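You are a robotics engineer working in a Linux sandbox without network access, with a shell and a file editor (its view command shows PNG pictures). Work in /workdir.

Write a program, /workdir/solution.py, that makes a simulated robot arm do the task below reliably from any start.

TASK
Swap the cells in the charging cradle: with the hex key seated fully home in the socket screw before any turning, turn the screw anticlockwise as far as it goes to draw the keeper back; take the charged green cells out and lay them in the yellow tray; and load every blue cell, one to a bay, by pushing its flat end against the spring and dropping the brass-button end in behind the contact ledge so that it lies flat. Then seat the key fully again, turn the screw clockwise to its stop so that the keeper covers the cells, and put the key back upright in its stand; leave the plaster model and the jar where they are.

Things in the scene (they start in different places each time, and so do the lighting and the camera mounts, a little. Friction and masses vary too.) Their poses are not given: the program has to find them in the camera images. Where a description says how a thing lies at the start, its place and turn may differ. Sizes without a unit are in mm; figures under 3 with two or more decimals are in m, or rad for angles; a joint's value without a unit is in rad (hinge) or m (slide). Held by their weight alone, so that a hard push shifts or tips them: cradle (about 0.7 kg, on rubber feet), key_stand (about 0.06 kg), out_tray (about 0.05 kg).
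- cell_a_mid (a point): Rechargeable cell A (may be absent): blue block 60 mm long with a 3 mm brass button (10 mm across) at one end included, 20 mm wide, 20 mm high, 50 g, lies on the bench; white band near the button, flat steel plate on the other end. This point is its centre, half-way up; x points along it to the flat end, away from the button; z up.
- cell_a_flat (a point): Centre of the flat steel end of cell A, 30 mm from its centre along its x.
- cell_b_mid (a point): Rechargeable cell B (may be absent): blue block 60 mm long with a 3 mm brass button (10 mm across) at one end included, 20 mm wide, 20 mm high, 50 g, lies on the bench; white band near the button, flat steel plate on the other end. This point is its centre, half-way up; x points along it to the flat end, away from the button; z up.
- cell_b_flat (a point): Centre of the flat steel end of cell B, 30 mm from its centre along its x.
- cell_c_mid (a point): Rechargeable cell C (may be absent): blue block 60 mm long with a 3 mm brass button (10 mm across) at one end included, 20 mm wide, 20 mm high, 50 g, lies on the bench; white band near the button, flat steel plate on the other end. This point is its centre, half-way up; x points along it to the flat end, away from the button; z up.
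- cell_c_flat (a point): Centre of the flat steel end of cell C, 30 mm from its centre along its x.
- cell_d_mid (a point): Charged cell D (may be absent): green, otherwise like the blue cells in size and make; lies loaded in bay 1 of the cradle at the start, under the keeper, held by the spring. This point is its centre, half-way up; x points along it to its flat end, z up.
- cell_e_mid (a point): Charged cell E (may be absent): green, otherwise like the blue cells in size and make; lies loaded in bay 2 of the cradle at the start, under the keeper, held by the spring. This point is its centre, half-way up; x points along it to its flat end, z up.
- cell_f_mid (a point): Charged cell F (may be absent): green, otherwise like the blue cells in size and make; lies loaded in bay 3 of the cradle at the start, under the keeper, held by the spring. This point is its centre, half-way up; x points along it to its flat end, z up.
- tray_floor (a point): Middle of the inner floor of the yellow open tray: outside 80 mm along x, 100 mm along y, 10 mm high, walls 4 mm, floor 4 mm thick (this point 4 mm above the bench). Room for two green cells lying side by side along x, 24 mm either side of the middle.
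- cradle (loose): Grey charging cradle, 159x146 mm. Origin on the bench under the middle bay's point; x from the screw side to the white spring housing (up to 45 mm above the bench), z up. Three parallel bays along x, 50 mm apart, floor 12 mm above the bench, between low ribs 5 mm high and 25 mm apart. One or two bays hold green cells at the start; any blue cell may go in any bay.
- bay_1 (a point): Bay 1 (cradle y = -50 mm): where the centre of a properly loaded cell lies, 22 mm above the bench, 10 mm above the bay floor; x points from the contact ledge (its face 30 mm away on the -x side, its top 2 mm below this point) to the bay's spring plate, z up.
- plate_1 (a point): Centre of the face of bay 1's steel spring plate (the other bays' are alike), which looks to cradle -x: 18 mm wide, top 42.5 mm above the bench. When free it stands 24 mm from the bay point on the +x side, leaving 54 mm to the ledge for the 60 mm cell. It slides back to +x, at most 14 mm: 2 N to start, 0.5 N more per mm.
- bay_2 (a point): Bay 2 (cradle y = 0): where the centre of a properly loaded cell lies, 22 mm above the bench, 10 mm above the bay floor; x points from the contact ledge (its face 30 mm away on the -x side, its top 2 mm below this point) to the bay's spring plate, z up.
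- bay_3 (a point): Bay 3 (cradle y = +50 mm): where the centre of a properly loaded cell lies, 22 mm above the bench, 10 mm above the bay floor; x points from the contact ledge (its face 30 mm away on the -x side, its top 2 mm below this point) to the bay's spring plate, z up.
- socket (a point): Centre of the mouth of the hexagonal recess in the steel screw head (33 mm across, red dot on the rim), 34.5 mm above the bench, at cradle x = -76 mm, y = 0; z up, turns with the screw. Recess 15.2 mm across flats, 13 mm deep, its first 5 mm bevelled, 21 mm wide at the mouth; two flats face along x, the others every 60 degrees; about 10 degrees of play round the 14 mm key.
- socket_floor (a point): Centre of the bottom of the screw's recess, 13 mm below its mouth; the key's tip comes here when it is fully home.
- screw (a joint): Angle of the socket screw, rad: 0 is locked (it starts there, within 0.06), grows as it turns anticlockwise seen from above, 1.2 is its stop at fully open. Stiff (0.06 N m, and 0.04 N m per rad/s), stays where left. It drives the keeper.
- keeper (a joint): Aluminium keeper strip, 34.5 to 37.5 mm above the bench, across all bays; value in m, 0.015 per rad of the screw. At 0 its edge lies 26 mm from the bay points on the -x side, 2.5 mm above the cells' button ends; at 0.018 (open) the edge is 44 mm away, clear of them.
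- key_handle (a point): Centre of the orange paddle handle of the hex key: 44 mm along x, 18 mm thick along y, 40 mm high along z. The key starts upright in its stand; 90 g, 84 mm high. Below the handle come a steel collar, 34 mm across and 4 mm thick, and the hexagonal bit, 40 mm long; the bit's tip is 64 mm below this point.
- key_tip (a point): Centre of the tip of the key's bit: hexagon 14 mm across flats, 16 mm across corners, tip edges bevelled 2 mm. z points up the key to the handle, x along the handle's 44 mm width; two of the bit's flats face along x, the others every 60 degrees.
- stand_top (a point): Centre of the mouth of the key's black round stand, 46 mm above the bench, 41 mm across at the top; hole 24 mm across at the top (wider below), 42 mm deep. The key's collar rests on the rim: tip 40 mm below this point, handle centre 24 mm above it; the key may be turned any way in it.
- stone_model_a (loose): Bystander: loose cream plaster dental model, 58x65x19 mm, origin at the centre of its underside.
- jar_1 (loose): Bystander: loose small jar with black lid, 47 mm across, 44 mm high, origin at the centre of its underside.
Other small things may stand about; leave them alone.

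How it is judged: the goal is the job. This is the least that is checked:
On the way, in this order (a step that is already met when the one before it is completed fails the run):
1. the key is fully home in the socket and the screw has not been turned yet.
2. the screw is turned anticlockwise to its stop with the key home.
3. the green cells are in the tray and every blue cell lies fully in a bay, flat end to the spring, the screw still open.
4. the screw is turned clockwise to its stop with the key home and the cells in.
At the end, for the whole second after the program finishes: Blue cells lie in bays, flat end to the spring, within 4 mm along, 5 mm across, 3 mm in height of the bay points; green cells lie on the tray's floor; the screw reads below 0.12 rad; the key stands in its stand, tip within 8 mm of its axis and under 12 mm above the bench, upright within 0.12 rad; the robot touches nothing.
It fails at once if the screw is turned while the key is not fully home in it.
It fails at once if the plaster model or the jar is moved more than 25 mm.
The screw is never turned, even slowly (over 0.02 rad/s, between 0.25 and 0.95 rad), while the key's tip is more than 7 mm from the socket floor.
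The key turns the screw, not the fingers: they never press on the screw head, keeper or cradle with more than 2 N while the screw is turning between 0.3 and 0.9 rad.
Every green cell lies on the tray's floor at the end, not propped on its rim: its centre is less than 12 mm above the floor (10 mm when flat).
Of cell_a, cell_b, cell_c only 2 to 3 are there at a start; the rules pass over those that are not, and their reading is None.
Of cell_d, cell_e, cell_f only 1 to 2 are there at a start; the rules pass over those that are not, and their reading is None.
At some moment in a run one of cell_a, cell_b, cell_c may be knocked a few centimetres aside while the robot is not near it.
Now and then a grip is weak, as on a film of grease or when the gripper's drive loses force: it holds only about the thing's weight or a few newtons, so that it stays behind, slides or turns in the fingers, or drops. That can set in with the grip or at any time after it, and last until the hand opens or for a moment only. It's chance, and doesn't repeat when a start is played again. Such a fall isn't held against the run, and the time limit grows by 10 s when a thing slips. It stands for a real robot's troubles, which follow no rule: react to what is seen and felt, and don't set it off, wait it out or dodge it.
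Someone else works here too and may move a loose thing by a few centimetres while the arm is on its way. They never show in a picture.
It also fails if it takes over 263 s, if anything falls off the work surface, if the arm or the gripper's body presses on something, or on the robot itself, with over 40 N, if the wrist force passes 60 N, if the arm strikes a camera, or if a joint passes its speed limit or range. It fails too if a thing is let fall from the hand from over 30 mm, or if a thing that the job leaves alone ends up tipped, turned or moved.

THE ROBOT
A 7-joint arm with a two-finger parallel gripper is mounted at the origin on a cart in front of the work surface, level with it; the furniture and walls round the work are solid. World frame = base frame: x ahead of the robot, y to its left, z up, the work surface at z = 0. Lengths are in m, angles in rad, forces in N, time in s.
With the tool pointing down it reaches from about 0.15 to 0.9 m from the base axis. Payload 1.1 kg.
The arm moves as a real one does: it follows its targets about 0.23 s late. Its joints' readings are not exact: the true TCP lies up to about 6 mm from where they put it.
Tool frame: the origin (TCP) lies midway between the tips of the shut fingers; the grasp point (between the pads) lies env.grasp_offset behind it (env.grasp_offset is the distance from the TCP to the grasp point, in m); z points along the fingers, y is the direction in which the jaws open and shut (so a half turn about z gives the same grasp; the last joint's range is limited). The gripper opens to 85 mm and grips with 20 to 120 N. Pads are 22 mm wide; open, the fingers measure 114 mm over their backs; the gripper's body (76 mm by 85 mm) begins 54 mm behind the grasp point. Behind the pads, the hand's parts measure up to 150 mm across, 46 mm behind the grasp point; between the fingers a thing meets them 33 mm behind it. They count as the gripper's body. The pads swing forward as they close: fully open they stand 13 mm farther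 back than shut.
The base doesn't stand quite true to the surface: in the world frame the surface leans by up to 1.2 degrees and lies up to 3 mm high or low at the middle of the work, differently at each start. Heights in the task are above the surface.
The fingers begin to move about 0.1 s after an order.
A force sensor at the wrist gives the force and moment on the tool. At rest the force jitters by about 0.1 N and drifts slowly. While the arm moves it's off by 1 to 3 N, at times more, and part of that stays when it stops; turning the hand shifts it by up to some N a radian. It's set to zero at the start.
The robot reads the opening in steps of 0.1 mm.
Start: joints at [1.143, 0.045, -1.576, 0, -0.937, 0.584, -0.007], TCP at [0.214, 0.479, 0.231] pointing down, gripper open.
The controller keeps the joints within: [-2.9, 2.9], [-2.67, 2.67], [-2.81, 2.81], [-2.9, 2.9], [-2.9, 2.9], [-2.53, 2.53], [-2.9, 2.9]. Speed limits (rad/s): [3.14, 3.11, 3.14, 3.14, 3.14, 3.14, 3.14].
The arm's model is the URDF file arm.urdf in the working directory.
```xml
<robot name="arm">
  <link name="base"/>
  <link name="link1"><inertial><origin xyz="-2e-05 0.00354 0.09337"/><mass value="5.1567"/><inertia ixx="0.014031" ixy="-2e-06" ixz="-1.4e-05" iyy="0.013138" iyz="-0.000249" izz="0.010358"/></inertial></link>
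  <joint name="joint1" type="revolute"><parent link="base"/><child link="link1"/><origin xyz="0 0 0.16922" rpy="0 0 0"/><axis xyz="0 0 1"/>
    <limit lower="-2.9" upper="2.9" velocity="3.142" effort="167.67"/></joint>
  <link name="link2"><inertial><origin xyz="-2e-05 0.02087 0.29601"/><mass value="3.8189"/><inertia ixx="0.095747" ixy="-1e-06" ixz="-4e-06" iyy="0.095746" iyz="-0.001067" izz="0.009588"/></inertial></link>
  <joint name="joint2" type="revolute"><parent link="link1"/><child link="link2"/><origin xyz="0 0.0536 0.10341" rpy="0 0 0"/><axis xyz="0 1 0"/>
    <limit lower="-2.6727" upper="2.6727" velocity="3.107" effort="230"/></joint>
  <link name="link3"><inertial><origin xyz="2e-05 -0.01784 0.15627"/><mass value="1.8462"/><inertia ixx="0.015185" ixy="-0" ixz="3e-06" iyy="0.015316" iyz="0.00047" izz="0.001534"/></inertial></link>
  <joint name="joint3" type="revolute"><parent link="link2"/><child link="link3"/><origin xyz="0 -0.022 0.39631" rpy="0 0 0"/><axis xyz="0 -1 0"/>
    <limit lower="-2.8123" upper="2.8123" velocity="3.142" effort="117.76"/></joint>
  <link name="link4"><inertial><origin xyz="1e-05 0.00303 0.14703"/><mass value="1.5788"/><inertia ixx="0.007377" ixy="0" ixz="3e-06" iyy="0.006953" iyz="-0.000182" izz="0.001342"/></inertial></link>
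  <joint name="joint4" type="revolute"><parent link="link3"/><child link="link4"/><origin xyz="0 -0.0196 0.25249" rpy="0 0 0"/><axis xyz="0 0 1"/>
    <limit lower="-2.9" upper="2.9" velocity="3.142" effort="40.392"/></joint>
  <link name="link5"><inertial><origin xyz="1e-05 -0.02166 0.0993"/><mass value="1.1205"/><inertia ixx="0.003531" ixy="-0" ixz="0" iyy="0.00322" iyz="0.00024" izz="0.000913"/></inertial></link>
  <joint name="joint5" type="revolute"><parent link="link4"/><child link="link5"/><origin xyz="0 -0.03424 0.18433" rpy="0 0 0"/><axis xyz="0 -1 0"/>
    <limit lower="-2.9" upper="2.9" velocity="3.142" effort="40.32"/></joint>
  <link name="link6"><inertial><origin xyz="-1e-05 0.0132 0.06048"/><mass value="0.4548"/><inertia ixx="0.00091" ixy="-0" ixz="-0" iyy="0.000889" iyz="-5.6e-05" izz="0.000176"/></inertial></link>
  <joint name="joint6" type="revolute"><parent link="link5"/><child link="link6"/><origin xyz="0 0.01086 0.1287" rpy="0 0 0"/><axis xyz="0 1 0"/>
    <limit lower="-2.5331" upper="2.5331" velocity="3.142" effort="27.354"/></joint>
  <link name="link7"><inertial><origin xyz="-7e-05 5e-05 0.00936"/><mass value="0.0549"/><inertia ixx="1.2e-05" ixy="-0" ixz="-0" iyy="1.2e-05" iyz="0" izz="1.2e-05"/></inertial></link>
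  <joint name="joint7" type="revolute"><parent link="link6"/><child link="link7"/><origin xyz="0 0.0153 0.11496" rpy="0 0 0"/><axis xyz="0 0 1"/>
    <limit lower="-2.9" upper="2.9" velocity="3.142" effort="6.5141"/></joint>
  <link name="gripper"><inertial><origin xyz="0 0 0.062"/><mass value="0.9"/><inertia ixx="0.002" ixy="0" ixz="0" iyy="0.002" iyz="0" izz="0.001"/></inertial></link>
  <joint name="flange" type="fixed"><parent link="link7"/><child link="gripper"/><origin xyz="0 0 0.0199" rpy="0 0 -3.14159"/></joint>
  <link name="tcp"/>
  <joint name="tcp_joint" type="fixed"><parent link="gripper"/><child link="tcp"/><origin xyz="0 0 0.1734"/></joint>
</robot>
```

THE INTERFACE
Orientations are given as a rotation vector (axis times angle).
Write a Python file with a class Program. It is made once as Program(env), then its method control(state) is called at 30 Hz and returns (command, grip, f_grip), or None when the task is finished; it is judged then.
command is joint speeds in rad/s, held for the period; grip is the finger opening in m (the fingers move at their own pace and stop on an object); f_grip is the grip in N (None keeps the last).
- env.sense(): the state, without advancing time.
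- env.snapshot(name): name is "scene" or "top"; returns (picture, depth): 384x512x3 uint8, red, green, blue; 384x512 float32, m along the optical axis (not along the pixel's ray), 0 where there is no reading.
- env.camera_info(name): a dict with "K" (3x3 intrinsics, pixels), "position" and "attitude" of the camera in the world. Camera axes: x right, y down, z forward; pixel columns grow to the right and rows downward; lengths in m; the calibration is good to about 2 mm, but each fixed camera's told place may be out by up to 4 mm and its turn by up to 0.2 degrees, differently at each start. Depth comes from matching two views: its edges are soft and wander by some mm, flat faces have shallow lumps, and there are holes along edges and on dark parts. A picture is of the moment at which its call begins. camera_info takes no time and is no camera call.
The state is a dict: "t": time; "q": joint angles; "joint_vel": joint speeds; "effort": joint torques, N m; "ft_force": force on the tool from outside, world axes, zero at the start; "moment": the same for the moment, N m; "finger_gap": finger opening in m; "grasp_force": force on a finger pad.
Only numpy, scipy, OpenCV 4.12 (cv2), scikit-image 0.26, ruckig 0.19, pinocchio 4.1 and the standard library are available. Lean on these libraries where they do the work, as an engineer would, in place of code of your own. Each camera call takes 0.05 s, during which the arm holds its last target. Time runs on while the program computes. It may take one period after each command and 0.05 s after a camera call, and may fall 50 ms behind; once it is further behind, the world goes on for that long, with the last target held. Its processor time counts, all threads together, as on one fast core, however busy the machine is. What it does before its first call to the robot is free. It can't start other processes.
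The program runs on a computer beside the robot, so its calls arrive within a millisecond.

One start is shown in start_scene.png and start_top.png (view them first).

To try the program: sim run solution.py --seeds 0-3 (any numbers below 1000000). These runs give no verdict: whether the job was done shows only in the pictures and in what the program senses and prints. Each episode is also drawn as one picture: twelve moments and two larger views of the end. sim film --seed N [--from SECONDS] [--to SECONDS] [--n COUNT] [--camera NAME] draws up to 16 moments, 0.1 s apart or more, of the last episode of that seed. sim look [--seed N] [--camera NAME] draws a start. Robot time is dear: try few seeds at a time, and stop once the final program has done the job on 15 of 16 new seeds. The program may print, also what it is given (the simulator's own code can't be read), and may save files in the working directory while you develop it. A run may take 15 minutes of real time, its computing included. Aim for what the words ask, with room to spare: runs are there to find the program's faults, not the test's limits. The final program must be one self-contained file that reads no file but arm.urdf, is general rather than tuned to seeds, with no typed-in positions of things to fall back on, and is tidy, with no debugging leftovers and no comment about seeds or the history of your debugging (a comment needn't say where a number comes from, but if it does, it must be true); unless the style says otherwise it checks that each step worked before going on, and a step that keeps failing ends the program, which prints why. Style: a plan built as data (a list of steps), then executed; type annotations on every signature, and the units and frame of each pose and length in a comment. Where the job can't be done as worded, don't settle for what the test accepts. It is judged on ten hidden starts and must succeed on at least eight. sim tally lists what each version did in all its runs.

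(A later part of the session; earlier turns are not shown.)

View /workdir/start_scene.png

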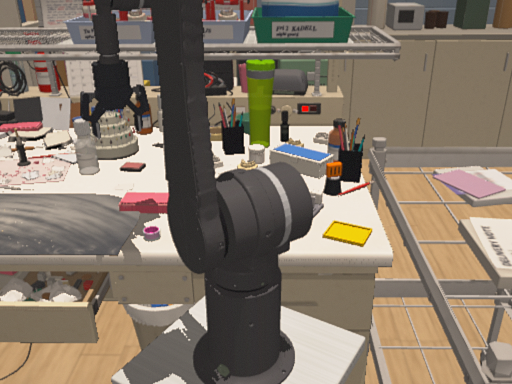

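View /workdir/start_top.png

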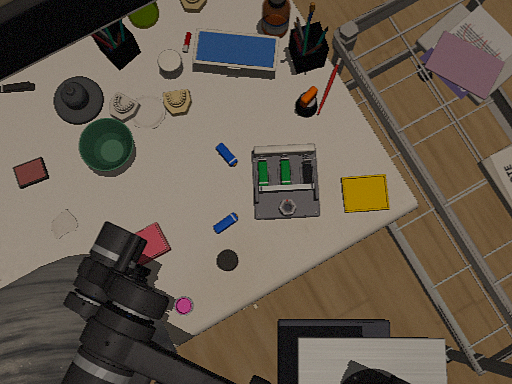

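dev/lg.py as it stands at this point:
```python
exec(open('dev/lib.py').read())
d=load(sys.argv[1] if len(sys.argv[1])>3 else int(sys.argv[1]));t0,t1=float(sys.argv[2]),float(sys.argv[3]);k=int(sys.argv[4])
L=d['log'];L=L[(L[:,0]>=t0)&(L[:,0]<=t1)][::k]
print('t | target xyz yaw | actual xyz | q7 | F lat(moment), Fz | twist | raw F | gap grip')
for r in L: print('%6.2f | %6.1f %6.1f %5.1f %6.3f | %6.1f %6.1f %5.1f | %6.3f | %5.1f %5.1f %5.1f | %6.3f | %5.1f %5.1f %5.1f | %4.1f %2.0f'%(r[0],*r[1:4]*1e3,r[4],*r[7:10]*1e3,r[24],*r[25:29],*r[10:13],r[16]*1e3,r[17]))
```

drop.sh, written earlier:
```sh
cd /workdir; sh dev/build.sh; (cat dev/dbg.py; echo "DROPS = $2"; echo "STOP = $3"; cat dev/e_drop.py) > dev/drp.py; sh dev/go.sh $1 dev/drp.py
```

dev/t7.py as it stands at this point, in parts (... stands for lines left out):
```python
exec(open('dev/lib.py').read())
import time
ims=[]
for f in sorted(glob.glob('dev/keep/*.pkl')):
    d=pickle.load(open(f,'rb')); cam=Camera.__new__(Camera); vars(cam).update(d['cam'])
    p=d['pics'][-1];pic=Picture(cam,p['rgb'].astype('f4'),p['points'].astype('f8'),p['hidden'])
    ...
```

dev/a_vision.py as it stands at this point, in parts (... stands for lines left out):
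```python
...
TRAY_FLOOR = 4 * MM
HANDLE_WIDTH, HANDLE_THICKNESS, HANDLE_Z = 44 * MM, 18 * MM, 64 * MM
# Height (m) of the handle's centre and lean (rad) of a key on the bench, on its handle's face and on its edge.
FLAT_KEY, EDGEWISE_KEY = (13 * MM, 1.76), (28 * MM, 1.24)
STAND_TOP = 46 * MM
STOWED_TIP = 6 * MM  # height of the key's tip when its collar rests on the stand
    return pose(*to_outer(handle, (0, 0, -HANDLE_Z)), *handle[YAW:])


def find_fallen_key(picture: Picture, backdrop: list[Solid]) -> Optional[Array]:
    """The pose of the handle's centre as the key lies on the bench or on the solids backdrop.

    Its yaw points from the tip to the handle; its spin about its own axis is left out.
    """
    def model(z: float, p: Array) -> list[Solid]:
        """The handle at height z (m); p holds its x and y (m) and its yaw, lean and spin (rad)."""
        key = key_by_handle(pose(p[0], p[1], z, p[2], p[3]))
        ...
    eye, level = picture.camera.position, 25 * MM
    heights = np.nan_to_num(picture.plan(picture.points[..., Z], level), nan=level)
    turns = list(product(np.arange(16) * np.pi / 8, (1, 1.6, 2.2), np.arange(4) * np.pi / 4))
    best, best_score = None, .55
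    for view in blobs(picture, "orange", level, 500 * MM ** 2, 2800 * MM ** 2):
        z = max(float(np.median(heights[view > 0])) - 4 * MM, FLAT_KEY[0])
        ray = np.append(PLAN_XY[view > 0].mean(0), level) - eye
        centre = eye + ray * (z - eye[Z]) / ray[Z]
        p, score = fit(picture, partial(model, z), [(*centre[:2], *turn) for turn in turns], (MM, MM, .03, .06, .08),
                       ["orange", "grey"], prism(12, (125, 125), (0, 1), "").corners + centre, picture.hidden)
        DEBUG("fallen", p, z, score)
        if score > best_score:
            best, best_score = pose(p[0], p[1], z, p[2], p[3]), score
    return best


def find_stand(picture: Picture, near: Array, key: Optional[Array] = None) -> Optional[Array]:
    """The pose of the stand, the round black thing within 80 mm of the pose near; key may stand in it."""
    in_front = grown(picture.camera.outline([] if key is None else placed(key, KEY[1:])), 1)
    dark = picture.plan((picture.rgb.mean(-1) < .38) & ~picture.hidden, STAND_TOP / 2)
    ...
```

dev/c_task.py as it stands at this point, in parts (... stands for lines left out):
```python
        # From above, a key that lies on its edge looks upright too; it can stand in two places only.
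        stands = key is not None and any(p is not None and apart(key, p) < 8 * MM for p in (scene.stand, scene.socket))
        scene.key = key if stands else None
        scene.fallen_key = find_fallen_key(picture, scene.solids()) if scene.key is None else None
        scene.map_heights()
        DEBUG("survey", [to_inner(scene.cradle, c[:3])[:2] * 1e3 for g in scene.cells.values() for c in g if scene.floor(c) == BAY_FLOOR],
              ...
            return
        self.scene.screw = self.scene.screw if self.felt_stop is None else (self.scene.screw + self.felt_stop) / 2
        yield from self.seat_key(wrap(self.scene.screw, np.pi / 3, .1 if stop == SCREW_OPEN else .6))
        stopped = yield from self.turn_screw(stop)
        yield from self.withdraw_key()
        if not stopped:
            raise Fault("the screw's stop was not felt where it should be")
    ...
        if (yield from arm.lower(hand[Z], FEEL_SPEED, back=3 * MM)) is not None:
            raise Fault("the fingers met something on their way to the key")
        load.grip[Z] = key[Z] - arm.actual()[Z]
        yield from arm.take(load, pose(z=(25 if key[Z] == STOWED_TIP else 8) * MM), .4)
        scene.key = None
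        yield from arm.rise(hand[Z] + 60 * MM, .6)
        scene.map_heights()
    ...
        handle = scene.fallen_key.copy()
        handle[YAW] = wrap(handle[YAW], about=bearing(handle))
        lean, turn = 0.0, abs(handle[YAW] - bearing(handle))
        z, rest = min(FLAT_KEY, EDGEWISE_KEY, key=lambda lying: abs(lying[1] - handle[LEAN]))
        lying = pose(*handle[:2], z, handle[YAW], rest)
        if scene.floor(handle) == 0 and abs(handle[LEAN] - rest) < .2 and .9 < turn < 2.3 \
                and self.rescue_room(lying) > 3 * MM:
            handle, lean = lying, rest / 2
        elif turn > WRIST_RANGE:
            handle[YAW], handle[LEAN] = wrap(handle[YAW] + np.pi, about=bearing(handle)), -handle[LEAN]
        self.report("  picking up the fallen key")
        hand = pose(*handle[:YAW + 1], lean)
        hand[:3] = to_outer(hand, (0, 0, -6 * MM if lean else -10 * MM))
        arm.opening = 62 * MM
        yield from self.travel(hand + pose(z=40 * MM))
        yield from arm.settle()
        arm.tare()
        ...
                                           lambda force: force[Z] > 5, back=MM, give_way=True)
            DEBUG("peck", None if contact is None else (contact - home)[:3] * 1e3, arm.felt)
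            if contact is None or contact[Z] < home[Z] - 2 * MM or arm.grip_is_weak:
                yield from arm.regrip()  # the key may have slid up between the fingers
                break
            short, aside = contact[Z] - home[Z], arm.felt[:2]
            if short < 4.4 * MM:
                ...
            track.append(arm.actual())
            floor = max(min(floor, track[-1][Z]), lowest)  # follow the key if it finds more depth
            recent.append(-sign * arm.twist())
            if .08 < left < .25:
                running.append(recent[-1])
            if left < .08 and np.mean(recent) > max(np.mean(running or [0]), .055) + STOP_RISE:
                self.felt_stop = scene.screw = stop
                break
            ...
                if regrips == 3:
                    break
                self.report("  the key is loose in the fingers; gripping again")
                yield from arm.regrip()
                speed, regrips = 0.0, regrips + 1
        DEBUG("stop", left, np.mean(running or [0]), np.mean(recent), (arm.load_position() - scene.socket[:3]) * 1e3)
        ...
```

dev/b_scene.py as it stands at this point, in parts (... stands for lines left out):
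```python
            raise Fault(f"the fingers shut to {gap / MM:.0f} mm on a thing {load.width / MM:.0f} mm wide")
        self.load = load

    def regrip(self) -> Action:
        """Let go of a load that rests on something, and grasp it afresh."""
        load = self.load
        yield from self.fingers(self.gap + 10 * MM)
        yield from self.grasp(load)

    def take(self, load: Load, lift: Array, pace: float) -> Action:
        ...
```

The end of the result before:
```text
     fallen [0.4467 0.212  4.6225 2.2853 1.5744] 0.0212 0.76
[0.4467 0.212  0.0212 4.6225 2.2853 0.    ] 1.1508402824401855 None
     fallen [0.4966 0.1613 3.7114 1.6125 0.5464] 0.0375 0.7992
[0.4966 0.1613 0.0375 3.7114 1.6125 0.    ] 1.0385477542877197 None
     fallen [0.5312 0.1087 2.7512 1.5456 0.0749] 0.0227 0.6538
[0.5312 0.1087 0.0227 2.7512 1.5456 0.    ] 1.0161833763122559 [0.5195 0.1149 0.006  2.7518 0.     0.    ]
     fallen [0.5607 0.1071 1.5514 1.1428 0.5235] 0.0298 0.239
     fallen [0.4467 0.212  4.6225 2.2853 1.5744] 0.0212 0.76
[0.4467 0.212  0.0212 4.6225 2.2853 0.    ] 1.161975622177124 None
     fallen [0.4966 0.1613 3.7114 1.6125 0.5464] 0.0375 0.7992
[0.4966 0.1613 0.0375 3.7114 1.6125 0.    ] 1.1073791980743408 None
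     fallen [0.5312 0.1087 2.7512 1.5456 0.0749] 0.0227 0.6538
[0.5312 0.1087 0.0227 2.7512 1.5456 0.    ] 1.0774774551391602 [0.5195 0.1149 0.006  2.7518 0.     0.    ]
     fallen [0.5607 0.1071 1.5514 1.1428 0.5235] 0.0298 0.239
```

```bash
cd /workdir && sed -i 's/(28 \* MM, 1.24)/(22 * MM, 1.57)/' dev/a_vision.py && sed -i 's/abs(handle\[LEAN\] - rest) < .2 /abs(handle[LEAN] - rest) < .15 /' dev/c_task.py && cat > dev/t7.py <<'E'
exec(open('dev/lib.py').read())
D0=DEBUG;DEBUG=lambda *a:D0(*a) if a[0]=='fallen' else 0
for f in sorted(glob.glob('dev/keep/*.pkl')):
    d=pickle.load(open(f,'rb')); cam=Camera.__new__(Camera); vars(cam).update(d['cam'])
    P=Program.__new__(Program);P.counts={'blue':0,'green':0}
    for i,p in enumerate((d['pics'][0],d['pics'][-1])):
        pic=Picture(cam,p['rgb'].astype('f4'),p['points'].astype('f8'),p['hidden'])
        if not i: P.scene=Scene(pic,d['pics'][-1]['cradle'],0)
        P.survey(pic)
    print(P.scene.key,P.scene.fallen_key,P.scene.stand)
E
python dev/t7.py; sh dev/drop.sh 16,17,21,22 "[('orange',1,9,20)]" 2 3 | grep -v drawn; grep -hE "weak|peck|stop|stow|fallen|grip or|grasp|lay \[|cradle \[|^[0-9]" dev/runs/*.txt | cut -c1-150
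```

```text
     fallen [0.4467 0.212  4.6198 2.283  1.565 ] 0.0212 0.7596
None [0.4467 0.212  0.0212 4.6198 2.283  0.    ] [0.6478 0.1695 0.     0.     0.     0.    ]
     fallen [0.4967 0.1612 3.7122 1.6222 0.5434] 0.0375 0.7971
None [0.4967 0.1612 0.0375 3.7122 1.6222 0.    ] [0.6331 0.2064 0.     0.     0.     0.    ]
     fallen [ 0.5366  0.1075  2.7409  2.1442 -0.0215] 0.0227 0.7247
None [0.5366 0.1075 0.0227 2.7409 2.1442 0.    ] [0.6417 0.1246 0.     0.     0.     0.    ]
     fallen [0.5541 0.1088 1.6752 1.2053 0.0437] 0.0298 0.8678
None [0.5541 0.1088 0.0298 1.6752 1.2053 0.    ] [0.6042 0.0745 0.     0.     0.     0.    ]
seed 16: ran (55.55 s, 2.57 s of it while the program computed)
  peaks (forces smoothed over 0.04 s; joint_speed as a share of its limit): {'wrist_N': 16.0, 'joint_speed': 0.43}; upsets: ['out_tray was moved 20 mm at 4.4 s']
  printed:
    dev/runs/1799227908740
    [['orange', 1, 13.224]]
       1.5 s  match the arm to the camera
      13.8 s  open the keeper
            DROP 34.8 [0.448 0.188 0.079 0.671 0.    0.   ]
      35.0 s    the key is loose in the fingers; gripping again
      53.3 s  lay green cell 1 in the tray
seed 17: ran (49.07 s, 2.25 s of it while the program computed)
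  peaks (forces smoothed over 0.04 s; joint_speed as a share of its limit): {'wrist_N': 20.35, 'joint_speed': 0.59}; upsets: ['cell_b knocked at 38.8 s']
  printed:
    dev/runs/1799227908517
    [['orange', 1, 19.615000000000002]]
       1.5 s  match the arm to the camera
      12.8 s  open the keeper
            DROP 40.2 [ 0.64   0.124  0.131 -0.001  0.    -0.   ]
      47.2 s  lay green cell 1 in the tray
seed 21: ran (90.29 s, 27.11 s of it while the program computed)
  peaks (forces smoothed over 0.04 s; joint_speed as a share of its limit): {'wrist_N': 13.84, 'joint_speed': 0.44}; upsets: ['cell_a knocked at 40.4 s']
  printed:
    dev/runs/1799227908708
    [['orange', 1, 19.076]]
       1.6 s  match the arm to the camera
      14.3 s  open the keeper
            DROP 41.0 [ 0.581  0.096  0.127 -0.     0.     0.001]
      44.1 s    the load slipped out of the fingers
      50.5 s  open the keeper
      50.5 s    the key is not to be seen
      57.8 s  open the keeper
      57.8 s    the key is not to be seen
      65.0 s  open the keeper
      65.0 s    the key is not to be seen
      72.3 s  open the keeper
      72.3 s    the key is not to be seen
      79.5 s  open the keeper
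      79.5 s    the key is not to be seen
      86.8 s  stopped: could not open the keeper in 6 attempts; last: the key is not to be seen
seed 22: ran (63.98 s, 3.47 s of it while the program computed)
  peaks (forces smoothed over 0.04 s; joint_speed as a share of its limit): {'wrist_N': 15.55, 'joint_speed': 0.72}
  printed:
    dev/runs/1799227911549
    [['orange', 1, 14.181000000000001]]
       1.5 s  match the arm to the camera
      13.3 s  open the keeper
            DROP 34.4 [0.415 0.181 0.079 1.546 0.    0.   ]
      37.6 s    the load slipped out of the fingers
      40.5 s  open the keeper
      61.6 s  lay green cell 1 in the tray
4 run
        1.5 cradle [0.0475, 0.053] 0.0007 0.0288 0.7869
1.5 match the arm to the camera
        12.8 cradle [0.0308, 0.0195] 0.0006 0.0339 0.7844
12.8 open the keeper
        20.5 grasp 16.936 58.9086 [0.0145, -0.0459, 0.3132]
        23.9 grip orange [0.1018, -1.8394, -0.0056] 0.8514
        23.9 cradle [-0.3707, -0.103] 0.001 0.021 0.7006
        29.2 peck [0.6355, 0.1569, -0.3057] [-1.3324, -0.9793, 7.895]
        33.4 stop 0.0059 0.0813 0.1096 [0.6264, -0.6708, -0.3021]
        38.0 grip orange [0.3427, -0.844, 0.0041] 0.8605
        43.4 stow [0.7748, -0.1287, 6.011]
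        47.2 cradle [0.1898, -0.0202] -0.001 1.2385 0.7934
47.2 lay green cell 1 in the tray
        1.6 cradle [-0.0318, -0.0359] -0.0009 0.092 0.7895
1.6 match the arm to the camera
        14.3 cradle [-0.142, -0.0009] -0.0002 0.0956 0.7895
14.3 open the keeper
        21.9 grasp 17.082 59.0107 [-0.6283, 1.4025, 3.1617]
        25.4 grip orange [-2.1009, 3.0683, -0.0138] 0.802
        25.4 cradle [-0.3307, 0.8101] 0.0001 0.058 0.6498
        30.5 peck [0.5743, 0.2529, 1.9458] [-0.482, -0.4038, 5.1401]
        34.6 stop 0.0014 0.0812 0.1044 [0.9995, 0.3822, 1.9002]
        39.2 grip orange [-1.5281, 0.9147, -0.0146] 0.768
44.1   the load slipped out of the fingers
        47.1 cradle [0.0962, 0.0638] 0.0021 1.2432 0.7998
        47.1 fallen [0.6418, 0.0548, 0.698, 1.5969, 0.0544] 0.0283 0.4715
        50.5 cradle [-0.0852, 0.0206] 0.0002 1.2366 0.7998
        50.5 fallen [0.6418, 0.0551, 0.7108, 1.5775, 0.0394] 0.0291 0.4722
50.5 open the keeper
50.5   the key is not to be seen
        54.4 cradle [0.0931, -0.0498] -0.0009 1.2511 0.8008
        54.4 fallen [0.6412, 0.0554, 0.7079, 1.595, 0.075] 0.029 0.4695
        57.8 cradle [-0.0889, 0.0467] 0.0006 1.2391 0.8015
        57.8 fallen [0.6405, 0.0554, 0.7032, 1.616, 0.0895] 0.0298 0.467
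57.8 open the keeper
57.8   the key is not to be seen
        61.6 cradle [-0.0102, -0.0002] -0.0006 1.2354 0.8003
        61.6 fallen [0.6404, 0.0537, 0.6733, 1.6998, 0.083] 0.0266 0.4743
        65.0 cradle [0.0031, -0.0494] -0.0001 1.2447 0.8021
        65.0 fallen [0.6406, 0.0558, 0.7192, 1.5936, 0.0853] 0.0308 0.4683
65.0 open the keeper
65.0   the key is not to be seen
        68.9 cradle [-0.0064, 0.0513] 0.0005 1.2346 0.801
        68.9 fallen [0.6414, 0.055, 0.7009, 1.6085, 0.0778] 0.0278 0.472
        72.3 cradle [0.0855, -0.0221] -0.0002 1.2463 0.8
        72.3 fallen [0.6423, 0.0541, 0.6853, 1.6007, 0.0463] 0.0262 0.4697
72.3 open the keeper
72.3   the key is not to be seen
        76.0 cradle [-0.0796, 0.0431] 0.0005 1.2341 0.7992
        76.0 fallen [0.6423, 0.0549, 0.6974, 1.5679, 0.0427] 0.0284 0.4703
        79.5 cradle [0.0661, -0.0535] -0.0006 1.245 0.7994
        79.5 fallen [0.6401, 0.055, 0.6928, 1.653, 0.0974] 0.0295 0.4749
79.5 open the keeper
79.5   the key is not to be seen
        83.5 cradle [0.0078, -0.0207] -0.0004 1.2538 0.8002
        83.5 fallen [0.6405, 0.0546, 0.6848, 1.6662, 0.0825] 0.0285 0.4664
        86.8 cradle [0.0001, 0.0262] 0.0007 1.2378 0.7984
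        86.8 fallen [0.6405, 0.0551, 0.6936, 1.6264, 0.0664] 0.0302 0.4704
86.8 stopped: could not open the keeper in 6 attempts; last: the key is not to be seen
        1.5 cradle [0.0142, -0.0202] 0.0014 0.0129 0.7587
1.5 match the arm to the camera
        13.8 cradle [-0.0002, 0.0056] -0.0002 0.0132 0.7589
13.8 open the keeper
        21.6 grasp 17.082 58.8301 [-0.2902, 0.4189, 1.1561]
        22.2 weak at lift
        23.5 grasp 17.082 59.7776 [-1.4922, -0.1083, 6.07]
        27.7 grip orange [0.1183, -2.5254, -0.0071] 0.8653
        27.7 cradle [-0.0919, -0.0649] 0.0025 0.0245 0.7142
        33.0 peck [0.9732, -0.2612, 0.2377] [-2.5007, -0.0569, 9.0261]
35.0   the key is loose in the fingers; gripping again
        35.5 grasp 17.082 57.6861 [1.7307, 0.8847, -3.102]
        38.3 stop -0.08 0.0491 0.0899 [1.8596, -2.7944, 1.0286]
        42.3 grip orange [0.9773, -1.8678, -0.0227] 0.8629
        49.1 stow [0.6158, 0.0298, -1.1851]
        53.3 cradle [-14.9634, 4.0782] -0.0399 -0.4501 0.4989
53.3 lay green cell 1 in the tray
        1.5 cradle [0.0, 0.0] 0.0 0.0 0.7943
1.5 match the arm to the camera
        13.3 cradle [0.0004, 0.0018] -0.0 -0.0 0.794
13.3 open the keeper
        20.2 grasp 17.082 58.7984 [-0.5996, -0.062, 2.208]
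        24.1 grip orange [-0.7407, -1.5118, -0.0055] 0.8846
        24.1 cradle [0.1551, -0.0285] -0.0012 0.0431 0.8026
        29.3 peck [1.2581, 0.3269, 0.9448] [-0.1203, -1.0017, 5.1102]
        33.6 stop 0.0069 0.0693 0.0958 [1.4785, -0.9024, 0.897]
37.6   the load slipped out of the fingers
        40.5 cradle [0.3593, 0.0044] -0.0009 1.2225 0.7989
40.5 open the keeper
        47.5 grasp 17.082 58.8214 [-3.2073, -0.6354, 4.9014]
        50.4 grip orange [-2.2818, 0.5692, 0.0042] 0.8262
        57.8 stow None
        61.6 cradle [-18.6743, 0.2943] 0.0056 -0.5204 0.6012
61.6 lay green cell 1 in the tray
```

```bash
cd /workdir && python dev/lg.py 8740 34.6 41.6 4; python dev/lg.py 1549 47.3 49.3 4;  cp dev/runs/*8708.pkl dev/keep; python - <<'E'
exec(open('dev/lib.py').read())
d=load('8708');p=d['pics'][-1]
sheet([overlay(p['pic'],[],(.62,.06,0),600,6)],1)
E
```

View /workdir/pics/a.png

```text
t | target xyz yaw | actual xyz | q7 | F lat(moment), Fz | twist | raw F | gap grip
 34.62 |  446.9  187.2  80.2  0.697 |  448.2  188.0  79.1 | -0.167 |  -2.4  -1.0   8.8 | -0.081 |  -2.5  -0.2   8.2 | 17.1 60
 34.76 |  446.9  187.2  80.3  0.763 |  448.2  187.9  79.1 | -0.234 |  -2.1  -1.6   9.6 | -0.071 |  -2.7  -1.9   8.9 | 17.1 60
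 34.89 |  447.0  187.0  80.4  0.830 |  448.3  187.9  79.1 | -0.300 |  -1.9  -2.2  10.5 | -0.085 |  -3.3  -1.5   9.8 | 17.1 60
 35.02 |  447.1  187.0  80.3  0.847 |  448.1  187.8  78.5 | -0.367 |   0.1   0.0   0.7 |  0.010 |  -0.4  -1.0  -0.0 | 20.0  0
 35.16 |  447.1  187.0  80.3  0.847 |  447.9  187.7  78.4 | -0.413 |   0.1  -0.1   0.2 |  0.010 |  -0.1   0.0  -0.5 | 29.5  0
 35.29 |  447.1  187.0  80.3  0.847 |  448.0  187.5  78.9 | -0.433 |   0.1  -0.0   0.7 |  0.010 |  -0.6   0.4   0.0 | 29.5  0
 35.42 |  447.1  187.0  80.3  0.847 |  447.9  187.2  80.0 | -0.440 |   0.0   0.4   2.2 | -0.026 |  -0.9   0.0   1.5 | 17.1 60
 35.56 |  447.7  187.2  78.2  0.857 |  447.8  187.1  80.2 | -0.443 |   1.4   0.6  -3.8 |  0.023 |   0.5   0.2  -4.5 | 17.1 58
 35.69 |  447.9  187.3  77.3  0.893 |  447.9  187.1  80.1 | -0.448 |   0.0   0.8  -2.7 | -0.015 |  -0.9   0.6  -3.4 | 17.1 58
 35.83 |  447.7  187.4  77.4  0.955 |  448.0  187.1  80.1 | -0.468 |  -1.5   0.3  -0.4 | -0.044 |  -1.5   0.3  -1.1 | 17.1 59
 35.96 |  447.3  187.3  77.8  1.022 |  448.1  187.2  80.1 | -0.509 |  -2.1  -0.4   2.6 | -0.072 |  -2.0  -0.3   1.9 | 17.1 59
 36.09 |  447.3  187.0  78.1  1.088 |  448.2  187.2  80.0 | -0.565 |  -1.8  -1.1   2.6 | -0.071 |  -1.7  -0.8   1.9 | 17.1 59
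 36.23 |  447.4  186.8  78.4  1.155 |  448.2  187.2  80.0 | -0.629 |  -1.3  -1.3   4.0 | -0.073 |  -1.9  -1.3   3.3 | 17.1 59
 36.36 |  447.5  186.7  78.4  1.182 |  448.3  187.0  80.0 | -0.693 |  -1.3  -0.4   2.9 | -0.072 |  -1.0  -0.3   2.2 | 17.1 59
 36.49 |  447.6  186.8  78.3  1.208 |  448.4  186.9  80.0 | -0.742 |  -1.2  -0.1   2.6 | -0.073 |  -1.2  -0.3   1.9 | 17.1 59
 36.62 |  447.6  186.8  78.2  1.235 |  448.5  186.9  80.0 | -0.778 |  -1.3  -0.1   1.7 | -0.052 |  -1.6   0.3   1.0 | 17.1 59
 36.76 |  447.7  186.8  78.3  1.262 |  448.5  186.9  80.0 | -0.808 |  -1.5  -0.4   3.8 | -0.052 |  -1.6  -0.0   3.1 | 17.1 59
 36.89 |  447.7  186.8  78.4  1.288 |  448.6  186.9  80.0 | -0.836 |  -1.7  -0.4   2.9 | -0.055 |  -2.4  -0.5   2.2 | 17.1 59
 37.02 |  447.6  186.7  78.7  1.315 |  448.6  186.9  80.0 | -0.863 |  -2.0  -0.7   7.0 | -0.059 |  -2.5  -0.3   6.4 | 17.1 60
 37.16 |  447.6  186.6  79.5  1.342 |  448.7  186.9  79.9 | -0.890 |  -1.9  -0.6   8.7 | -0.066 |  -2.2  -0.7   8.0 | 17.1 60
 37.29 |  447.7  186.6  79.6  1.368 |  448.7  186.8  80.0 | -0.917 |  -1.2  -0.4   7.9 | -0.037 |  -1.4  -0.5   7.2 | 17.1 60
 37.42 |  447.9  186.6  79.5  1.395 |  448.7  186.8  80.0 | -0.944 |  -0.8  -0.3   7.0 | -0.044 |  -0.4   0.1   6.3 | 17.1 60
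 37.56 |  448.0  186.6  79.4  1.422 |  448.7  186.7  80.0 | -0.971 |  -0.4   0.0   7.0 | -0.041 |  -0.1  -0.3   6.3 | 17.1 60
 37.69 |  448.0  186.6  79.5  1.448 |  448.8  186.7  80.0 | -0.997 |  -0.1   0.2   7.6 | -0.050 |  -0.4   0.7   7.0 | 17.1 60
 37.83 |  448.0  186.6  79.4  1.475 |  448.8  186.7  80.0 | -1.024 |   0.4   0.3   6.8 | -0.052 |   0.7  -0.0   6.1 | 17.1 60
 37.96 |  448.2  186.7  79.3  1.502 |  448.8  186.7  80.0 | -1.051 |   0.3   0.3   6.4 | -0.054 |   0.1   0.0   5.7 | 17.1 60
 38.09 |  448.6  186.8  79.2  1.528 |  448.9  186.7  80.0 | -1.077 |   0.5   0.4   6.5 | -0.036 |   0.6   0.7   5.8 | 17.1 60
 38.23 |  448.6  186.8  79.6  1.555 |  448.9  186.7  79.9 | -1.104 |  -0.3   0.4  10.2 | -0.099 |  -0.8   0.4   9.5 | 17.1 60
 38.36 |  448.6  186.8  80.1  1.522 |  449.0  186.7  79.9 | -1.130 |   0.2   0.1  10.8 | -0.155 |  -0.9   0.3  10.2 | 17.1 61
 38.49 |  448.6  186.8  80.3  1.468 |  449.0  186.7  79.9 | -1.134 |   0.2   0.1  11.2 | -0.115 |  -0.5   0.3  10.5 | 17.1 61
 38.62 |  448.6  186.8  80.2  1.515 |  449.0  186.7  79.9 | -1.105 |  -0.5   0.1   9.4 |  0.077 |  -0.8   0.2   8.7 | 17.1 59
 38.76 |  448.6  186.8  80.1  1.515 |  449.0  186.7  79.9 | -1.096 |  -0.8   0.0  10.0 |  0.046 |  -0.9   0.3   9.3 | 17.1 59
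 38.89 |  448.6  186.8  80.1  1.515 |  449.0  186.7  79.9 | -1.106 |  -0.4  -0.1   9.7 |  0.008 |  -0.9   0.5   9.0 | 17.1 60
 39.02 |  446.4  187.4  82.3  1.515 |  446.8  187.4  79.9 | -1.111 |  -0.3   0.0  10.0 | -0.022 |  -0.4   0.1   9.3 | 17.1 60
 39.16 |  446.4  187.4  85.3  1.515 |  446.8  187.4  80.0 | -1.113 |  -0.1   0.1   6.1 | -0.035 |  -0.4   0.2   5.4 | 17.1 60
 39.29 |  446.9  187.5  88.2  1.515 |  446.3  187.2  80.2 | -1.114 |   2.7  -0.1  -4.4 | -0.009 |   1.9  -0.3  -5.1 | 17.1 58
 39.42 |  446.8  187.1  91.2  1.515 |  445.4  186.8  82.3 | -1.114 |   2.1  -0.2  -5.1 |  0.009 |   1.9   0.2  -5.8 | 17.1 58
 39.56 |  446.9  186.9  94.1  1.515 |  446.3  186.9  86.8 | -1.115 |   1.7  -0.6  -5.4 |  0.005 |   1.1  -0.7  -6.0 | 17.1 58
 39.69 |  447.3  186.7  97.1  1.515 |  447.1  186.9  91.1 | -1.115 |   1.9  -0.6  -5.3 |  0.009 |   2.1  -0.5  -6.0 | 17.1 58
 39.83 |  447.8  186.7  97.1  1.515 |  447.5  186.9  94.7 | -1.116 |   1.7  -0.3  -5.7 |  0.009 |   1.6  -0.6  -6.4 | 17.1 58
 39.96 |  448.2  186.7  97.1  1.515 |  448.0  186.9  96.7 | -1.116 |   1.6  -0.4  -5.5 |  0.015 |   1.9  -0.2  -6.2 | 17.1 58
 40.09 |  448.4  186.7  97.6  1.515 |  448.3  186.9  97.4 | -1.116 |   1.3  -0.3  -5.5 |  0.011 |   1.6  -0.3  -6.2 | 17.1 58
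 40.23 |  448.4  186.7 109.1  1.515 |  448.5  186.8  97.9 | -1.117 |   1.3  -0.3  -5.2 |  0.004 |   1.3  -0.2  -5.9 | 17.1 58
 40.36 |  448.4  186.7 123.2  1.515 |  448.4  186.7 101.9 | -1.117 |   1.7  -0.3  -5.6 |  0.008 |   2.5  -0.2  -6.2 | 17.1 58
 40.49 |  448.4  186.7 124.9  1.515 |  448.9  186.8 113.3 | -1.117 |   1.3  -0.4  -5.5 |  0.002 |   2.4  -0.8  -6.2 | 17.1 58
 40.62 |  448.4  186.8 125.0  1.484 |  449.8  187.2 122.0 | -1.117 |   1.4  -0.2  -5.2 |  0.040 |   2.5   0.3  -5.9 | 17.1 58
 40.76 |  448.3  187.0 125.4  1.370 |  448.3  187.0 124.4 | -1.112 |   1.6  -0.0  -5.5 |  0.039 |   1.5  -0.3  -6.2 | 17.1 58
 40.89 |  448.1  187.3 126.0  1.171 |  449.2  187.9 127.1 | -1.086 |  -0.3  -0.7  -4.8 |  0.060 |   1.8   1.2  -5.5 | 17.1 58
 41.02 |  447.9  187.8 126.8  0.934 |  449.6  188.4 128.5 | -1.036 |   0.1  -0.5  -1.5 |  0.026 |  -0.4  -0.2  -2.2 | 17.1 58
 41.16 |  447.7  188.2 127.6  0.697 |  448.7  188.7 129.3 | -0.968 |   0.1  -0.7  -2.3 |  0.031 |  -0.2  -0.9  -3.0 | 16.9 58
 41.29 |  447.5  188.7 128.4  0.460 |  448.0  188.6 129.5 | -0.895 |   0.1  -1.3   0.6 |  0.039 |  -0.8  -1.2  -0.1 | 16.9 58
 41.42 |  447.3  189.1 129.2  0.233 |  449.6  188.5 131.7 | -0.817 |   0.2  -1.6   0.0 |  0.027 |  -0.4  -0.7  -0.7 | 16.9 58
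 41.56 |  447.2  189.4 129.7  0.075 |  449.8  188.5 132.9 | -0.734 |   0.0  -2.0   0.6 |  0.030 |  -1.5  -0.4  -0.1 | 16.9 58
t | target xyz yaw | actual xyz | q7 | F lat(moment), Fz | twist | raw F | gap grip
 47.33 |  414.8  182.2  76.5  1.549 |  415.4  182.4  77.2 | -1.141 |   0.1   0.0  -0.4 | -0.000 |   0.1  -0.3   0.1 | 26.7  0
 47.46 |  414.8  182.2  76.5  1.549 |  415.4  182.4  77.2 | -1.141 |  -2.4  -0.5   4.9 |  0.018 |  -2.2  -0.9   5.4 | 17.1 59
 47.59 |  414.8  182.2  79.4  1.549 |  415.4  182.4  77.2 | -1.141 |  -2.4  -0.6   4.9 |  0.006 |  -2.2  -1.0   5.4 | 17.1 59
 47.73 |  414.8  182.2  84.0  1.549 |  415.4  182.4  77.2 | -1.141 |  -2.4  -0.6   5.1 |  0.016 |  -2.2  -0.9   5.6 | 17.1 59
 47.86 |  414.8  182.2  84.5  1.549 |  415.1  182.3  77.5 | -1.141 |   2.1   0.6  -5.9 |  0.017 |   1.9   0.1  -5.4 | 17.1 59
 47.99 |  414.8  182.2  89.6  1.549 |  413.9  181.8  79.9 | -1.141 |   2.0   0.1  -6.1 | -0.007 |   2.2  -0.1  -5.6 | 17.1 59
 48.12 |  414.8  182.2 107.4  1.549 |  414.5  181.9  84.5 | -1.141 |   2.4  -0.1  -7.2 | -0.021 |   1.6  -0.8  -6.7 | 17.1 59
 48.26 |  414.8  182.2 127.5  1.549 |  414.5  182.0  94.9 | -1.141 |   2.1   0.1  -7.6 | -0.001 |   2.0  -0.3  -7.1 | 17.1 59
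 48.39 |  414.8  182.2 136.1  1.549 |  415.3  182.4 112.3 | -1.141 |   1.8   0.1  -7.4 | -0.026 |   1.8   0.0  -6.9 | 17.1 59
 48.52 |  414.8  182.2 136.5  1.549 |  416.1  182.8 127.6 | -1.141 |   1.5   0.1  -4.0 | -0.001 |   1.4   0.1  -3.5 | 17.1 59
 48.66 |  414.8  182.2 136.4  1.518 |  416.0  182.7 134.8 | -1.141 |   0.1   0.0  -1.0 |  0.015 |  -0.5  -0.2  -0.5 | 17.1 60
 48.79 |  414.9  182.2 135.9  1.405 |  415.1  182.1 136.4 | -1.136 |   0.0  -0.0  -1.1 |  0.007 |  -0.0   0.1  -0.6 | 17.1 60
 48.92 |  414.9  182.2 135.1  1.204 |  416.7  183.8 138.8 | -1.110 |   0.1   0.0  -0.9 |  0.006 |  -0.5   0.0  -0.4 | 17.1 60
 49.06 |  415.0  182.2 134.1  0.965 |  415.8  183.3 138.1 | -1.060 |   0.1  -0.3  -1.3 |  0.002 |   0.5  -0.8  -0.8 | 17.1 60
 49.19 |  415.1  182.3 133.0  0.725 |  412.9  182.8 136.2 | -0.994 |   0.1  -0.8  -2.3 | -0.001 |   0.1   0.8  -1.7 | 17.1 60
```

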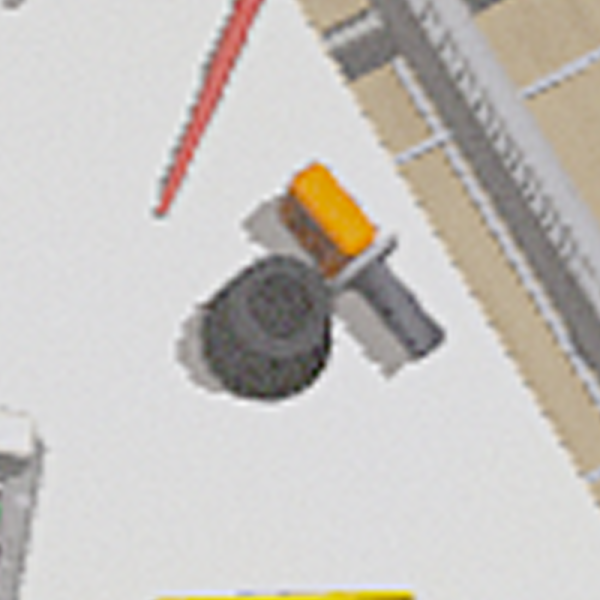

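```bash
cd /workdir && python - <<'E'
exec(open('dev/ed.py').read())
edit('dev/a_vision.py',[
("def find_fallen_key(picture: Picture, backdrop: list[Solid]) ->","def find_fallen_key(picture: Picture, backdrop: list[Solid], floor: Callable[[Array], float]) ->"),
("its spin about its own axis is left out.\n","its spin about its own axis is left out.\n    floor gives the height (m) of what lies under a pose.\n"),
("    best, best_score = None, .55\n    for view in blobs(picture, \"orange\", level","    off_bench = ~(picture.points[..., Z] > -30 * MM) & ~grown(picture.mask(\"orange\"), 3)\n    best, best_score = None, .35\n    for view in blobs(picture, \"orange\", level"),
(".corners + centre, picture.hidden)",".corners + centre, picture.hidden | off_bench)"),
("""z, p[2], p[3]), score
""","""z, p[2], p[3]), score
            if floor(best) == 0 and abs(np.sin(p[4])) < .3:
                best[[Z, LEAN]] = EDGEWISE_KEY
            elif floor(best) == 0 and abs(best[LEAN] - FLAT_KEY[1]) < .15:
                best[[Z, LEAN]] = FLAT_KEY
"""),
])
edit('dev/b_scene.py',[
('''    def regrip(self) -> Action:
        """Let go of a load that rests on something, and grasp it afresh."""
        load = self.load
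        yield from self.fingers(self.gap + 10 * MM)
''','''    def regrip(self, turn: float = 0.0) -> Action:
        """Let go of a load that rests on something, turn the hand (rad) and grasp the load afresh."""
        load = self.load
        yield from self.fingers(self.gap + 10 * MM + abs(turn) * 20 * MM)
        if turn:
            yield from self.move(self.target + pose(yaw=turn), .5)
            yield from self.settle()
'''),
])
edit('dev/c_task.py',[
("find_fallen_key(picture, scene.solids())","find_fallen_key(picture, scene.solids(), scene.floor)"),
(("        z, rest = min(FLAT_KEY","        elif turn > WRIST_RANGE"),'''        lying = (handle[Z], handle[LEAN])
        if lying in (FLAT_KEY, EDGEWISE_KEY) and .9 < turn < 2.3 and self.rescue_room(handle) > 3 * MM:
            lean = handle[LEAN] / 2
'''),
("        arm.opening = 62 * MM\n","        arm.opening = (36 if lying == EDGEWISE_KEY else 62) * MM\n"),
("                yield from arm.regrip()\n                speed,","                yield from arm.regrip(-sign * 1.2 * SOCKET_PLAY)  # back to where the key is slack\n                speed,"),
("if left < .08 and np.mean(recent)","if left < .045 and np.mean(recent)"),
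("""            if .08 < left < .25:""","""            if .07 < left < .25 and recent[-1] > .02:"""),
(("        yield from arm.take(load, pose(z=(25 if","        scene.key = None"),'''        if key[Z] == STOWED_TIP:
            yield from arm.take(load, pose(z=25 * MM), .4)
        else:  # it was left in the socket; squared up and free of side force it comes out cleanly
            yield from arm.grasp(load)
            askew = wrap(scene.cradle[YAW] + scene.screw - key[YAW], np.pi / 3)
            for turn in [askew / 15] * 15 + [0] * 15:
                yield from self.twist_key(turn, hand[Z])
            yield from self.withdraw_key()
'''),
("        yield from self.turn_screw" if 0 else "        stopped = yield from self.turn_screw(stop)\n","        stopped = yield from self.turn_screw(stop)\n"),
])
E
python dev/t7.py; sh dev/drop.sh 16,21,22,23 "[('orange',1,9,20)]" 2 3 | grep -v drawn; grep -hE "weak|peck|stop|stow|fallen|grip or|grasp|lay \[|cradle \[|^[0-9]" dev/runs/*.txt | cut -c1-150; sim tally | tail -30
```

```text
     fallen [0.4466 0.212  4.6192 2.2849 1.5658] 0.0212 0.76
None [0.4466 0.212  0.0212 4.6192 2.2849 0.    ] [0.6478 0.1695 0.     0.     0.     0.    ]
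     fallen [0.4966 0.1613 3.702  1.6175 0.5392] 0.0375 0.7969
None [0.4966 0.1613 0.0375 3.702  1.6175 0.    ] [0.6331 0.2064 0.     0.     0.     0.    ]
     fallen [ 0.5366  0.1076  2.7385  2.1369 -0.0208] 0.0227 0.725
None [0.5366 0.1076 0.022  2.7385 1.57   0.    ] [0.6417 0.1246 0.     0.     0.     0.    ]
     fallen [0.5541 0.1088 1.6716 1.2221 0.0467] 0.0298 0.8663
None [0.5541 0.1088 0.022  1.6716 1.57   0.    ] [0.6042 0.0745 0.     0.     0.     0.    ]
     fallen [0.6412 0.0555 0.7137 1.5741 0.0669] 0.0302 0.5474
None [0.6412 0.0555 0.022  0.7137 1.57   0.    ] [0.6037 0.074  0.     0.     0.     0.    ]
seed 16: ran (56.49 s, 2.61 s of it while the program computed)
  peaks (forces smoothed over 0.04 s; joint_speed as a share of its limit): {'wrist_N': 16.0, 'joint_speed': 0.43}; upsets: ['out_tray was moved 20 mm at 4.3 s']
  printed:
    dev/runs/1799228112425
    [['orange', 1, 13.224]]
       1.5 s  match the arm to the camera
      13.8 s  open the keeper
            DROP 34.9 [0.449 0.188 0.079 1.345 0.    0.   ]
      35.0 s    the key is loose in the fingers; gripping again
      54.3 s  lay green cell 1 in the tray
seed 21: ran (50.11 s, 2.76 s of it while the program computed)
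  peaks (forces smoothed over 0.04 s; joint_speed as a share of its limit): {'wrist_N': 13.84, 'joint_speed': 0.44}; upsets: ['cell_a knocked at 39.9 s']
  printed:
    dev/runs/1799228112472
    [['orange', 1, 19.076]]
       1.6 s  match the arm to the camera
      14.2 s  open the keeper
            DROP 40.9 [ 0.602  0.074  0.125 -0.002  0.     0.   ]
      47.8 s  lay green cell 1 in the tray
seed 22: ran (64.5 s, 3.22 s of it while the program computed)
  peaks (forces smoothed over 0.04 s; joint_speed as a share of its limit): {'wrist_N': 15.84, 'joint_speed': 0.72}
  printed:
    dev/runs/1799228112416
    [['orange', 1, 14.181000000000001]]
       1.5 s  match the arm to the camera
      13.4 s  open the keeper
            DROP 34.4 [0.415 0.181 0.079 1.558 0.    0.   ]
      37.6 s    the load slipped out of the fingers
      40.6 s  open the keeper
      62.5 s  lay green cell 1 in the tray
seed 23: ran (205.87 s, 5.92 s of it while the program computed)
  peaks (forces smoothed over 0.04 s; joint_speed as a share of its limit): {'wrist_N': 19.56, 'joint_speed': 0.72}; upsets: ['out_tray was moved 27 mm at 4.0 s', 'cell_c knocked at 31.8 s']
  printed:
    dev/runs/1799228114523
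    [['orange', 1, 16.59]]
       1.5 s  match the arm to the camera
      13.0 s  open the keeper
            DROP 37.3 [0.423 0.164 0.126 1.011 0.    0.172]
      40.5 s    the load slipped out of the fingers
      42.7 s  open the keeper
      42.7 s    picking up the fallen key
      60.8 s  open the keeper
      60.8 s    picking up the fallen key
      91.7 s    the key does not go into the stand
     114.2 s    the key does not go into the stand
     136.7 s    the key does not go into the stand
     159.1 s    the key does not go into the stand
     181.6 s    the key does not go into the stand
     204.1 s    the key does not go into the stand
     204.1 s  stopped: could not clear the hand and the view; last: the key does not go into the stand
4 run
        1.5 cradle [0.0, 0.0] 0.0 0.0 0.7943
1.5 match the arm to the camera
        13.4 cradle [0.0, 0.0] 0.0 0.0 0.7941
13.4 open the keeper
        20.2 grasp 17.082 58.8408 [-0.4203, -0.0575, 1.7126]
        24.2 grip orange [-0.7243, -1.3427, -0.0041] 0.8782
        24.2 cradle [0.1154, -0.0154] -0.001 0.0318 0.8026
        29.4 peck [0.8312, 0.2188, 1.006] [0.0233, -0.7532, 5.2723]
        33.7 stop -0.0112 0.0697 0.0959 [1.4054, -1.1922, 1.0809]
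37.6   the load slipped out of the fingers
        40.6 cradle [0.3156, -0.0235] -0.0017 1.2217 0.7959
40.6 open the keeper
        47.6 grasp 17.082 58.869 [-5.3669, -1.3985, 8.6524]
        52.1 grip orange [-2.3359, 0.7748, -0.0] 0.7906
        58.8 stow [0.6084, 0.1287, -1.688]
        62.5 cradle [0.0188, 0.0089] 0.0007 1.2124 0.8028
62.5 lay green cell 1 in the tray
        1.5 cradle [0.0142, -0.0202] 0.0014 0.0129 0.7587
1.5 match the arm to the camera
        13.8 cradle [0.0297, -0.0065] 0.0002 0.0135 0.7595
13.8 open the keeper
        21.6 grasp 17.082 58.829 [-0.2636, 0.0852, 1.4215]
        25.8 grip orange [0.0679, -2.0177, -0.0059] 0.8619
        25.8 cradle [-0.1282, -0.1161] 0.0016 0.0188 0.7173
        31.1 peck [0.5955, 0.3198, 0.2169] [-0.7077, -0.7381, 6.6]
35.0   the key is loose in the fingers; gripping again
        37.0 grasp 16.936 59.7571 [0.136, -0.0639, 2.1015]
        39.1 stop 0.0118 0.0489 0.0793 [1.7364, -3.1424, 1.4266]
        43.1 grip orange [1.1259, -2.1949, -0.0061] 0.8474
        50.0 stow [0.6571, 0.0643, -1.0726]
        54.3 cradle [-16.86, 0.7997] 0.0068 -0.4262 0.5237
54.3 lay green cell 1 in the tray
        1.6 cradle [-0.0318, -0.0359] -0.0009 0.092 0.7895
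1.6 match the arm to the camera
        14.2 cradle [0.0213, 0.0421] 0.0004 0.0926 0.7912
14.2 open the keeper
        21.8 grasp 17.082 59.0358 [-0.6525, 1.4027, 3.3693]
        25.3 grip orange [-1.4112, 2.796, -0.0059] 0.8078
        25.3 cradle [-0.4819, 0.7254] -0.0009 0.0488 0.6499
        30.5 peck [0.5258, 0.2446, 1.7694] [-1.6406, -0.8686, 7.9496]
        34.6 stop 0.0003 0.0717 0.1018 [0.6812, -0.0039, 1.7698]
        38.7 grip orange [-1.0421, 0.8703, -0.0144] 0.7529
        44.1 stow [0.6054, 0.1345, 5.6233]
        47.8 cradle [-13.6317, -0.1069] 0.0113 -0.576 0.5564
47.8 lay green cell 1 in the tray
        1.5 cradle [-0.1591, 0.0216] -0.0005 0.0157 0.7471
1.5 match the arm to the camera
        13.0 cradle [0.0677, -0.0343] -0.0009 0.0305 0.7433
13.0 open the keeper
        20.7 grasp 17.082 58.8201 [-1.7146, -0.3247, 3.8456]
        24.8 grip orange [-1.09, -2.3532, -0.0069] 0.87
        24.8 cradle [0.5686, 0.2165] 0.0036 0.0735 0.7492
        30.0 peck [0.5365, 0.2387, 0.7124] [-1.0659, -1.4227, 5.9327]
        34.2 stop -0.0005 0.1056 0.1345 [1.2867, -1.4202, 0.7114]
        38.7 grip orange [-0.0155, 0.0121, 0.0008] -2.2755
40.5   the load slipped out of the fingers
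        42.7 cradle [-0.0838, 0.0338] 0.0017 1.2207 0.7174
        42.7 fallen [0.3609, 0.1141, 4.1125, 1.3109, 1.5606] 0.0144 0.585
42.7 open the keeper
42.7   picking up the fallen key
        50.2 grasp 42.194 59.3354 [-0.4491, -2.0394, 5.2693]
        57.6 lay [0.4175, 0.3242, 5.9078]
        60.8 cradle [0.1914, 0.0155] 0.0002 1.2378 0.7468
        60.8 fallen [0.4773, 0.3034, 1.89, 1.7876, 1.1483] 0.013 0.6344
60.8 open the keeper
60.8   picking up the fallen key
        67.8 grasp 42.486 62.7213 [1.9367, -2.5191, 5.3106]
        76.2 stow [0.8056, -0.9147, 36.9141]
        80.0 stow [0.3671, -1.4757, 36.2971]
        83.7 stow [-0.0814, -0.2085, 37.476]
        87.4 stow [0.4221, 0.1433, 37.4323]
        91.2 stow [-0.1071, -0.0277, 36.8343]
91.7   the key does not go into the stand
        98.7 stow [0.8365, -1.2975, 36.9005]
        102.4 stow [0.3325, -1.5535, 36.2793]
        106.2 stow [-0.1415, -0.1328, 37.4385]
        109.9 stow [0.7935, 0.0257, 37.2824]
        113.6 stow [-0.1162, -0.0288, 36.8258]
114.2   the key does not go into the stand
        121.1 stow [0.8378, -1.2988, 36.8941]
        124.9 stow [0.3194, -1.5105, 36.2661]
        128.7 stow [-0.1403, -0.1283, 37.4396]
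        132.4 stow [0.4257, 0.1464, 37.4336]
        136.1 stow [-0.1201, -0.0333, 36.8112]
136.7   the key does not go into the stand
        143.6 stow [0.8357, -1.2956, 36.9002]
        147.4 stow [0.321, -1.512, 36.2734]
        151.1 stow [-0.1074, -0.1294, 37.4706]
        154.9 stow [0.7937, 0.025, 37.2813]
        158.6 stow [-0.1202, -0.0267, 36.8195]
159.1   the key does not go into the stand
        166.1 stow [0.8359, -1.2881, 36.8977]
        169.8 stow [0.3333, -1.5529, 36.2624]
        173.6 stow [-0.1095, -0.1325, 37.4649]
        177.3 stow [0.7907, 0.0225, 37.2708]
        181.1 stow [-0.1134, -0.0326, 36.8239]
181.6   the key does not go into the stand
        188.6 stow [0.8399, -1.3, 36.9046]
        192.3 stow [0.3295, -1.5204, 36.2842]
        196.1 stow [-0.1093, -0.129, 37.4662]
        199.8 stow [0.4272, 0.1468, 37.4408]
        203.5 stow [-0.1197, -0.0348, 36.8119]
204.1   the key does not go into the stand
204.1 stopped: could not clear the hand and the view; last: the key does not go into the stand
versions 1-7: 15 runs
version 8, dev/dbg.py: 1 runs, on seeds 0; peak wrist force 19 N, highest fall 0 mm, largest shift of a thing to be left alone 0 mm
version 9, dev/dbg.py: 1 runs, on seeds 0; peak wrist force 33 N, highest fall 0 mm, largest shift of a thing to be left alone 0 mm
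version 10, dev/dbg.py: 2 runs, on seeds 0-1; peak wrist force 39 N, highest fall 0 mm, largest shift of a thing to be left alone 0 mm
version 11, dev/dbg.py: 4 runs, on seeds 2-5; peak wrist force 33 N, highest fall 9 mm, largest shift of a thing to be left alone 0 mm
version 12, dev/drp.py: 6 runs, on seeds 6-11; peak wrist force 23 N, highest fall 20 mm, largest shift of a thing to be left alone 0 mm
version 13, dev/drp.py: 2 runs, on seeds 7-8; peak wrist force 31 N, highest fall 52 mm, largest shift of a thing to be left alone 0 mm
version 14, dev/drp.py: 3 runs, on seeds 7,12-13; peak wrist force 60 N, highest fall 40 mm, largest shift of a thing to be left alone 0 mm
version 15, dev/dbg.py: 4 runs, on seeds 12-15; peak wrist force 37 N, highest fall 18 mm, largest shift of a thing to be left alone 0 mm
version 16, dev/dbg.py: 2 runs, on seeds 14-15; peak wrist force 33 N, highest fall 0 mm, largest shift of a thing to be left alone 0 mm
version 17, dev/drp.py: 6 runs, on seeds 16-21; peak wrist force 20 N, highest fall 46 mm, largest shift of a thing to be left alone 0 mm
version 18, dev/drp.py: 4 runs, on seeds 16-17,21-22; peak wrist force 20 N, highest fall 46 mm, largest shift of a thing to be left alone 0 mm
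version 19, dev/drp.py: 4 runs, on seeds 16,21-23; peak wrist force 20 N, highest fall 32 mm, largest shift of a thing to be left alone 0 mm
The program as it stands hasn't run.
```

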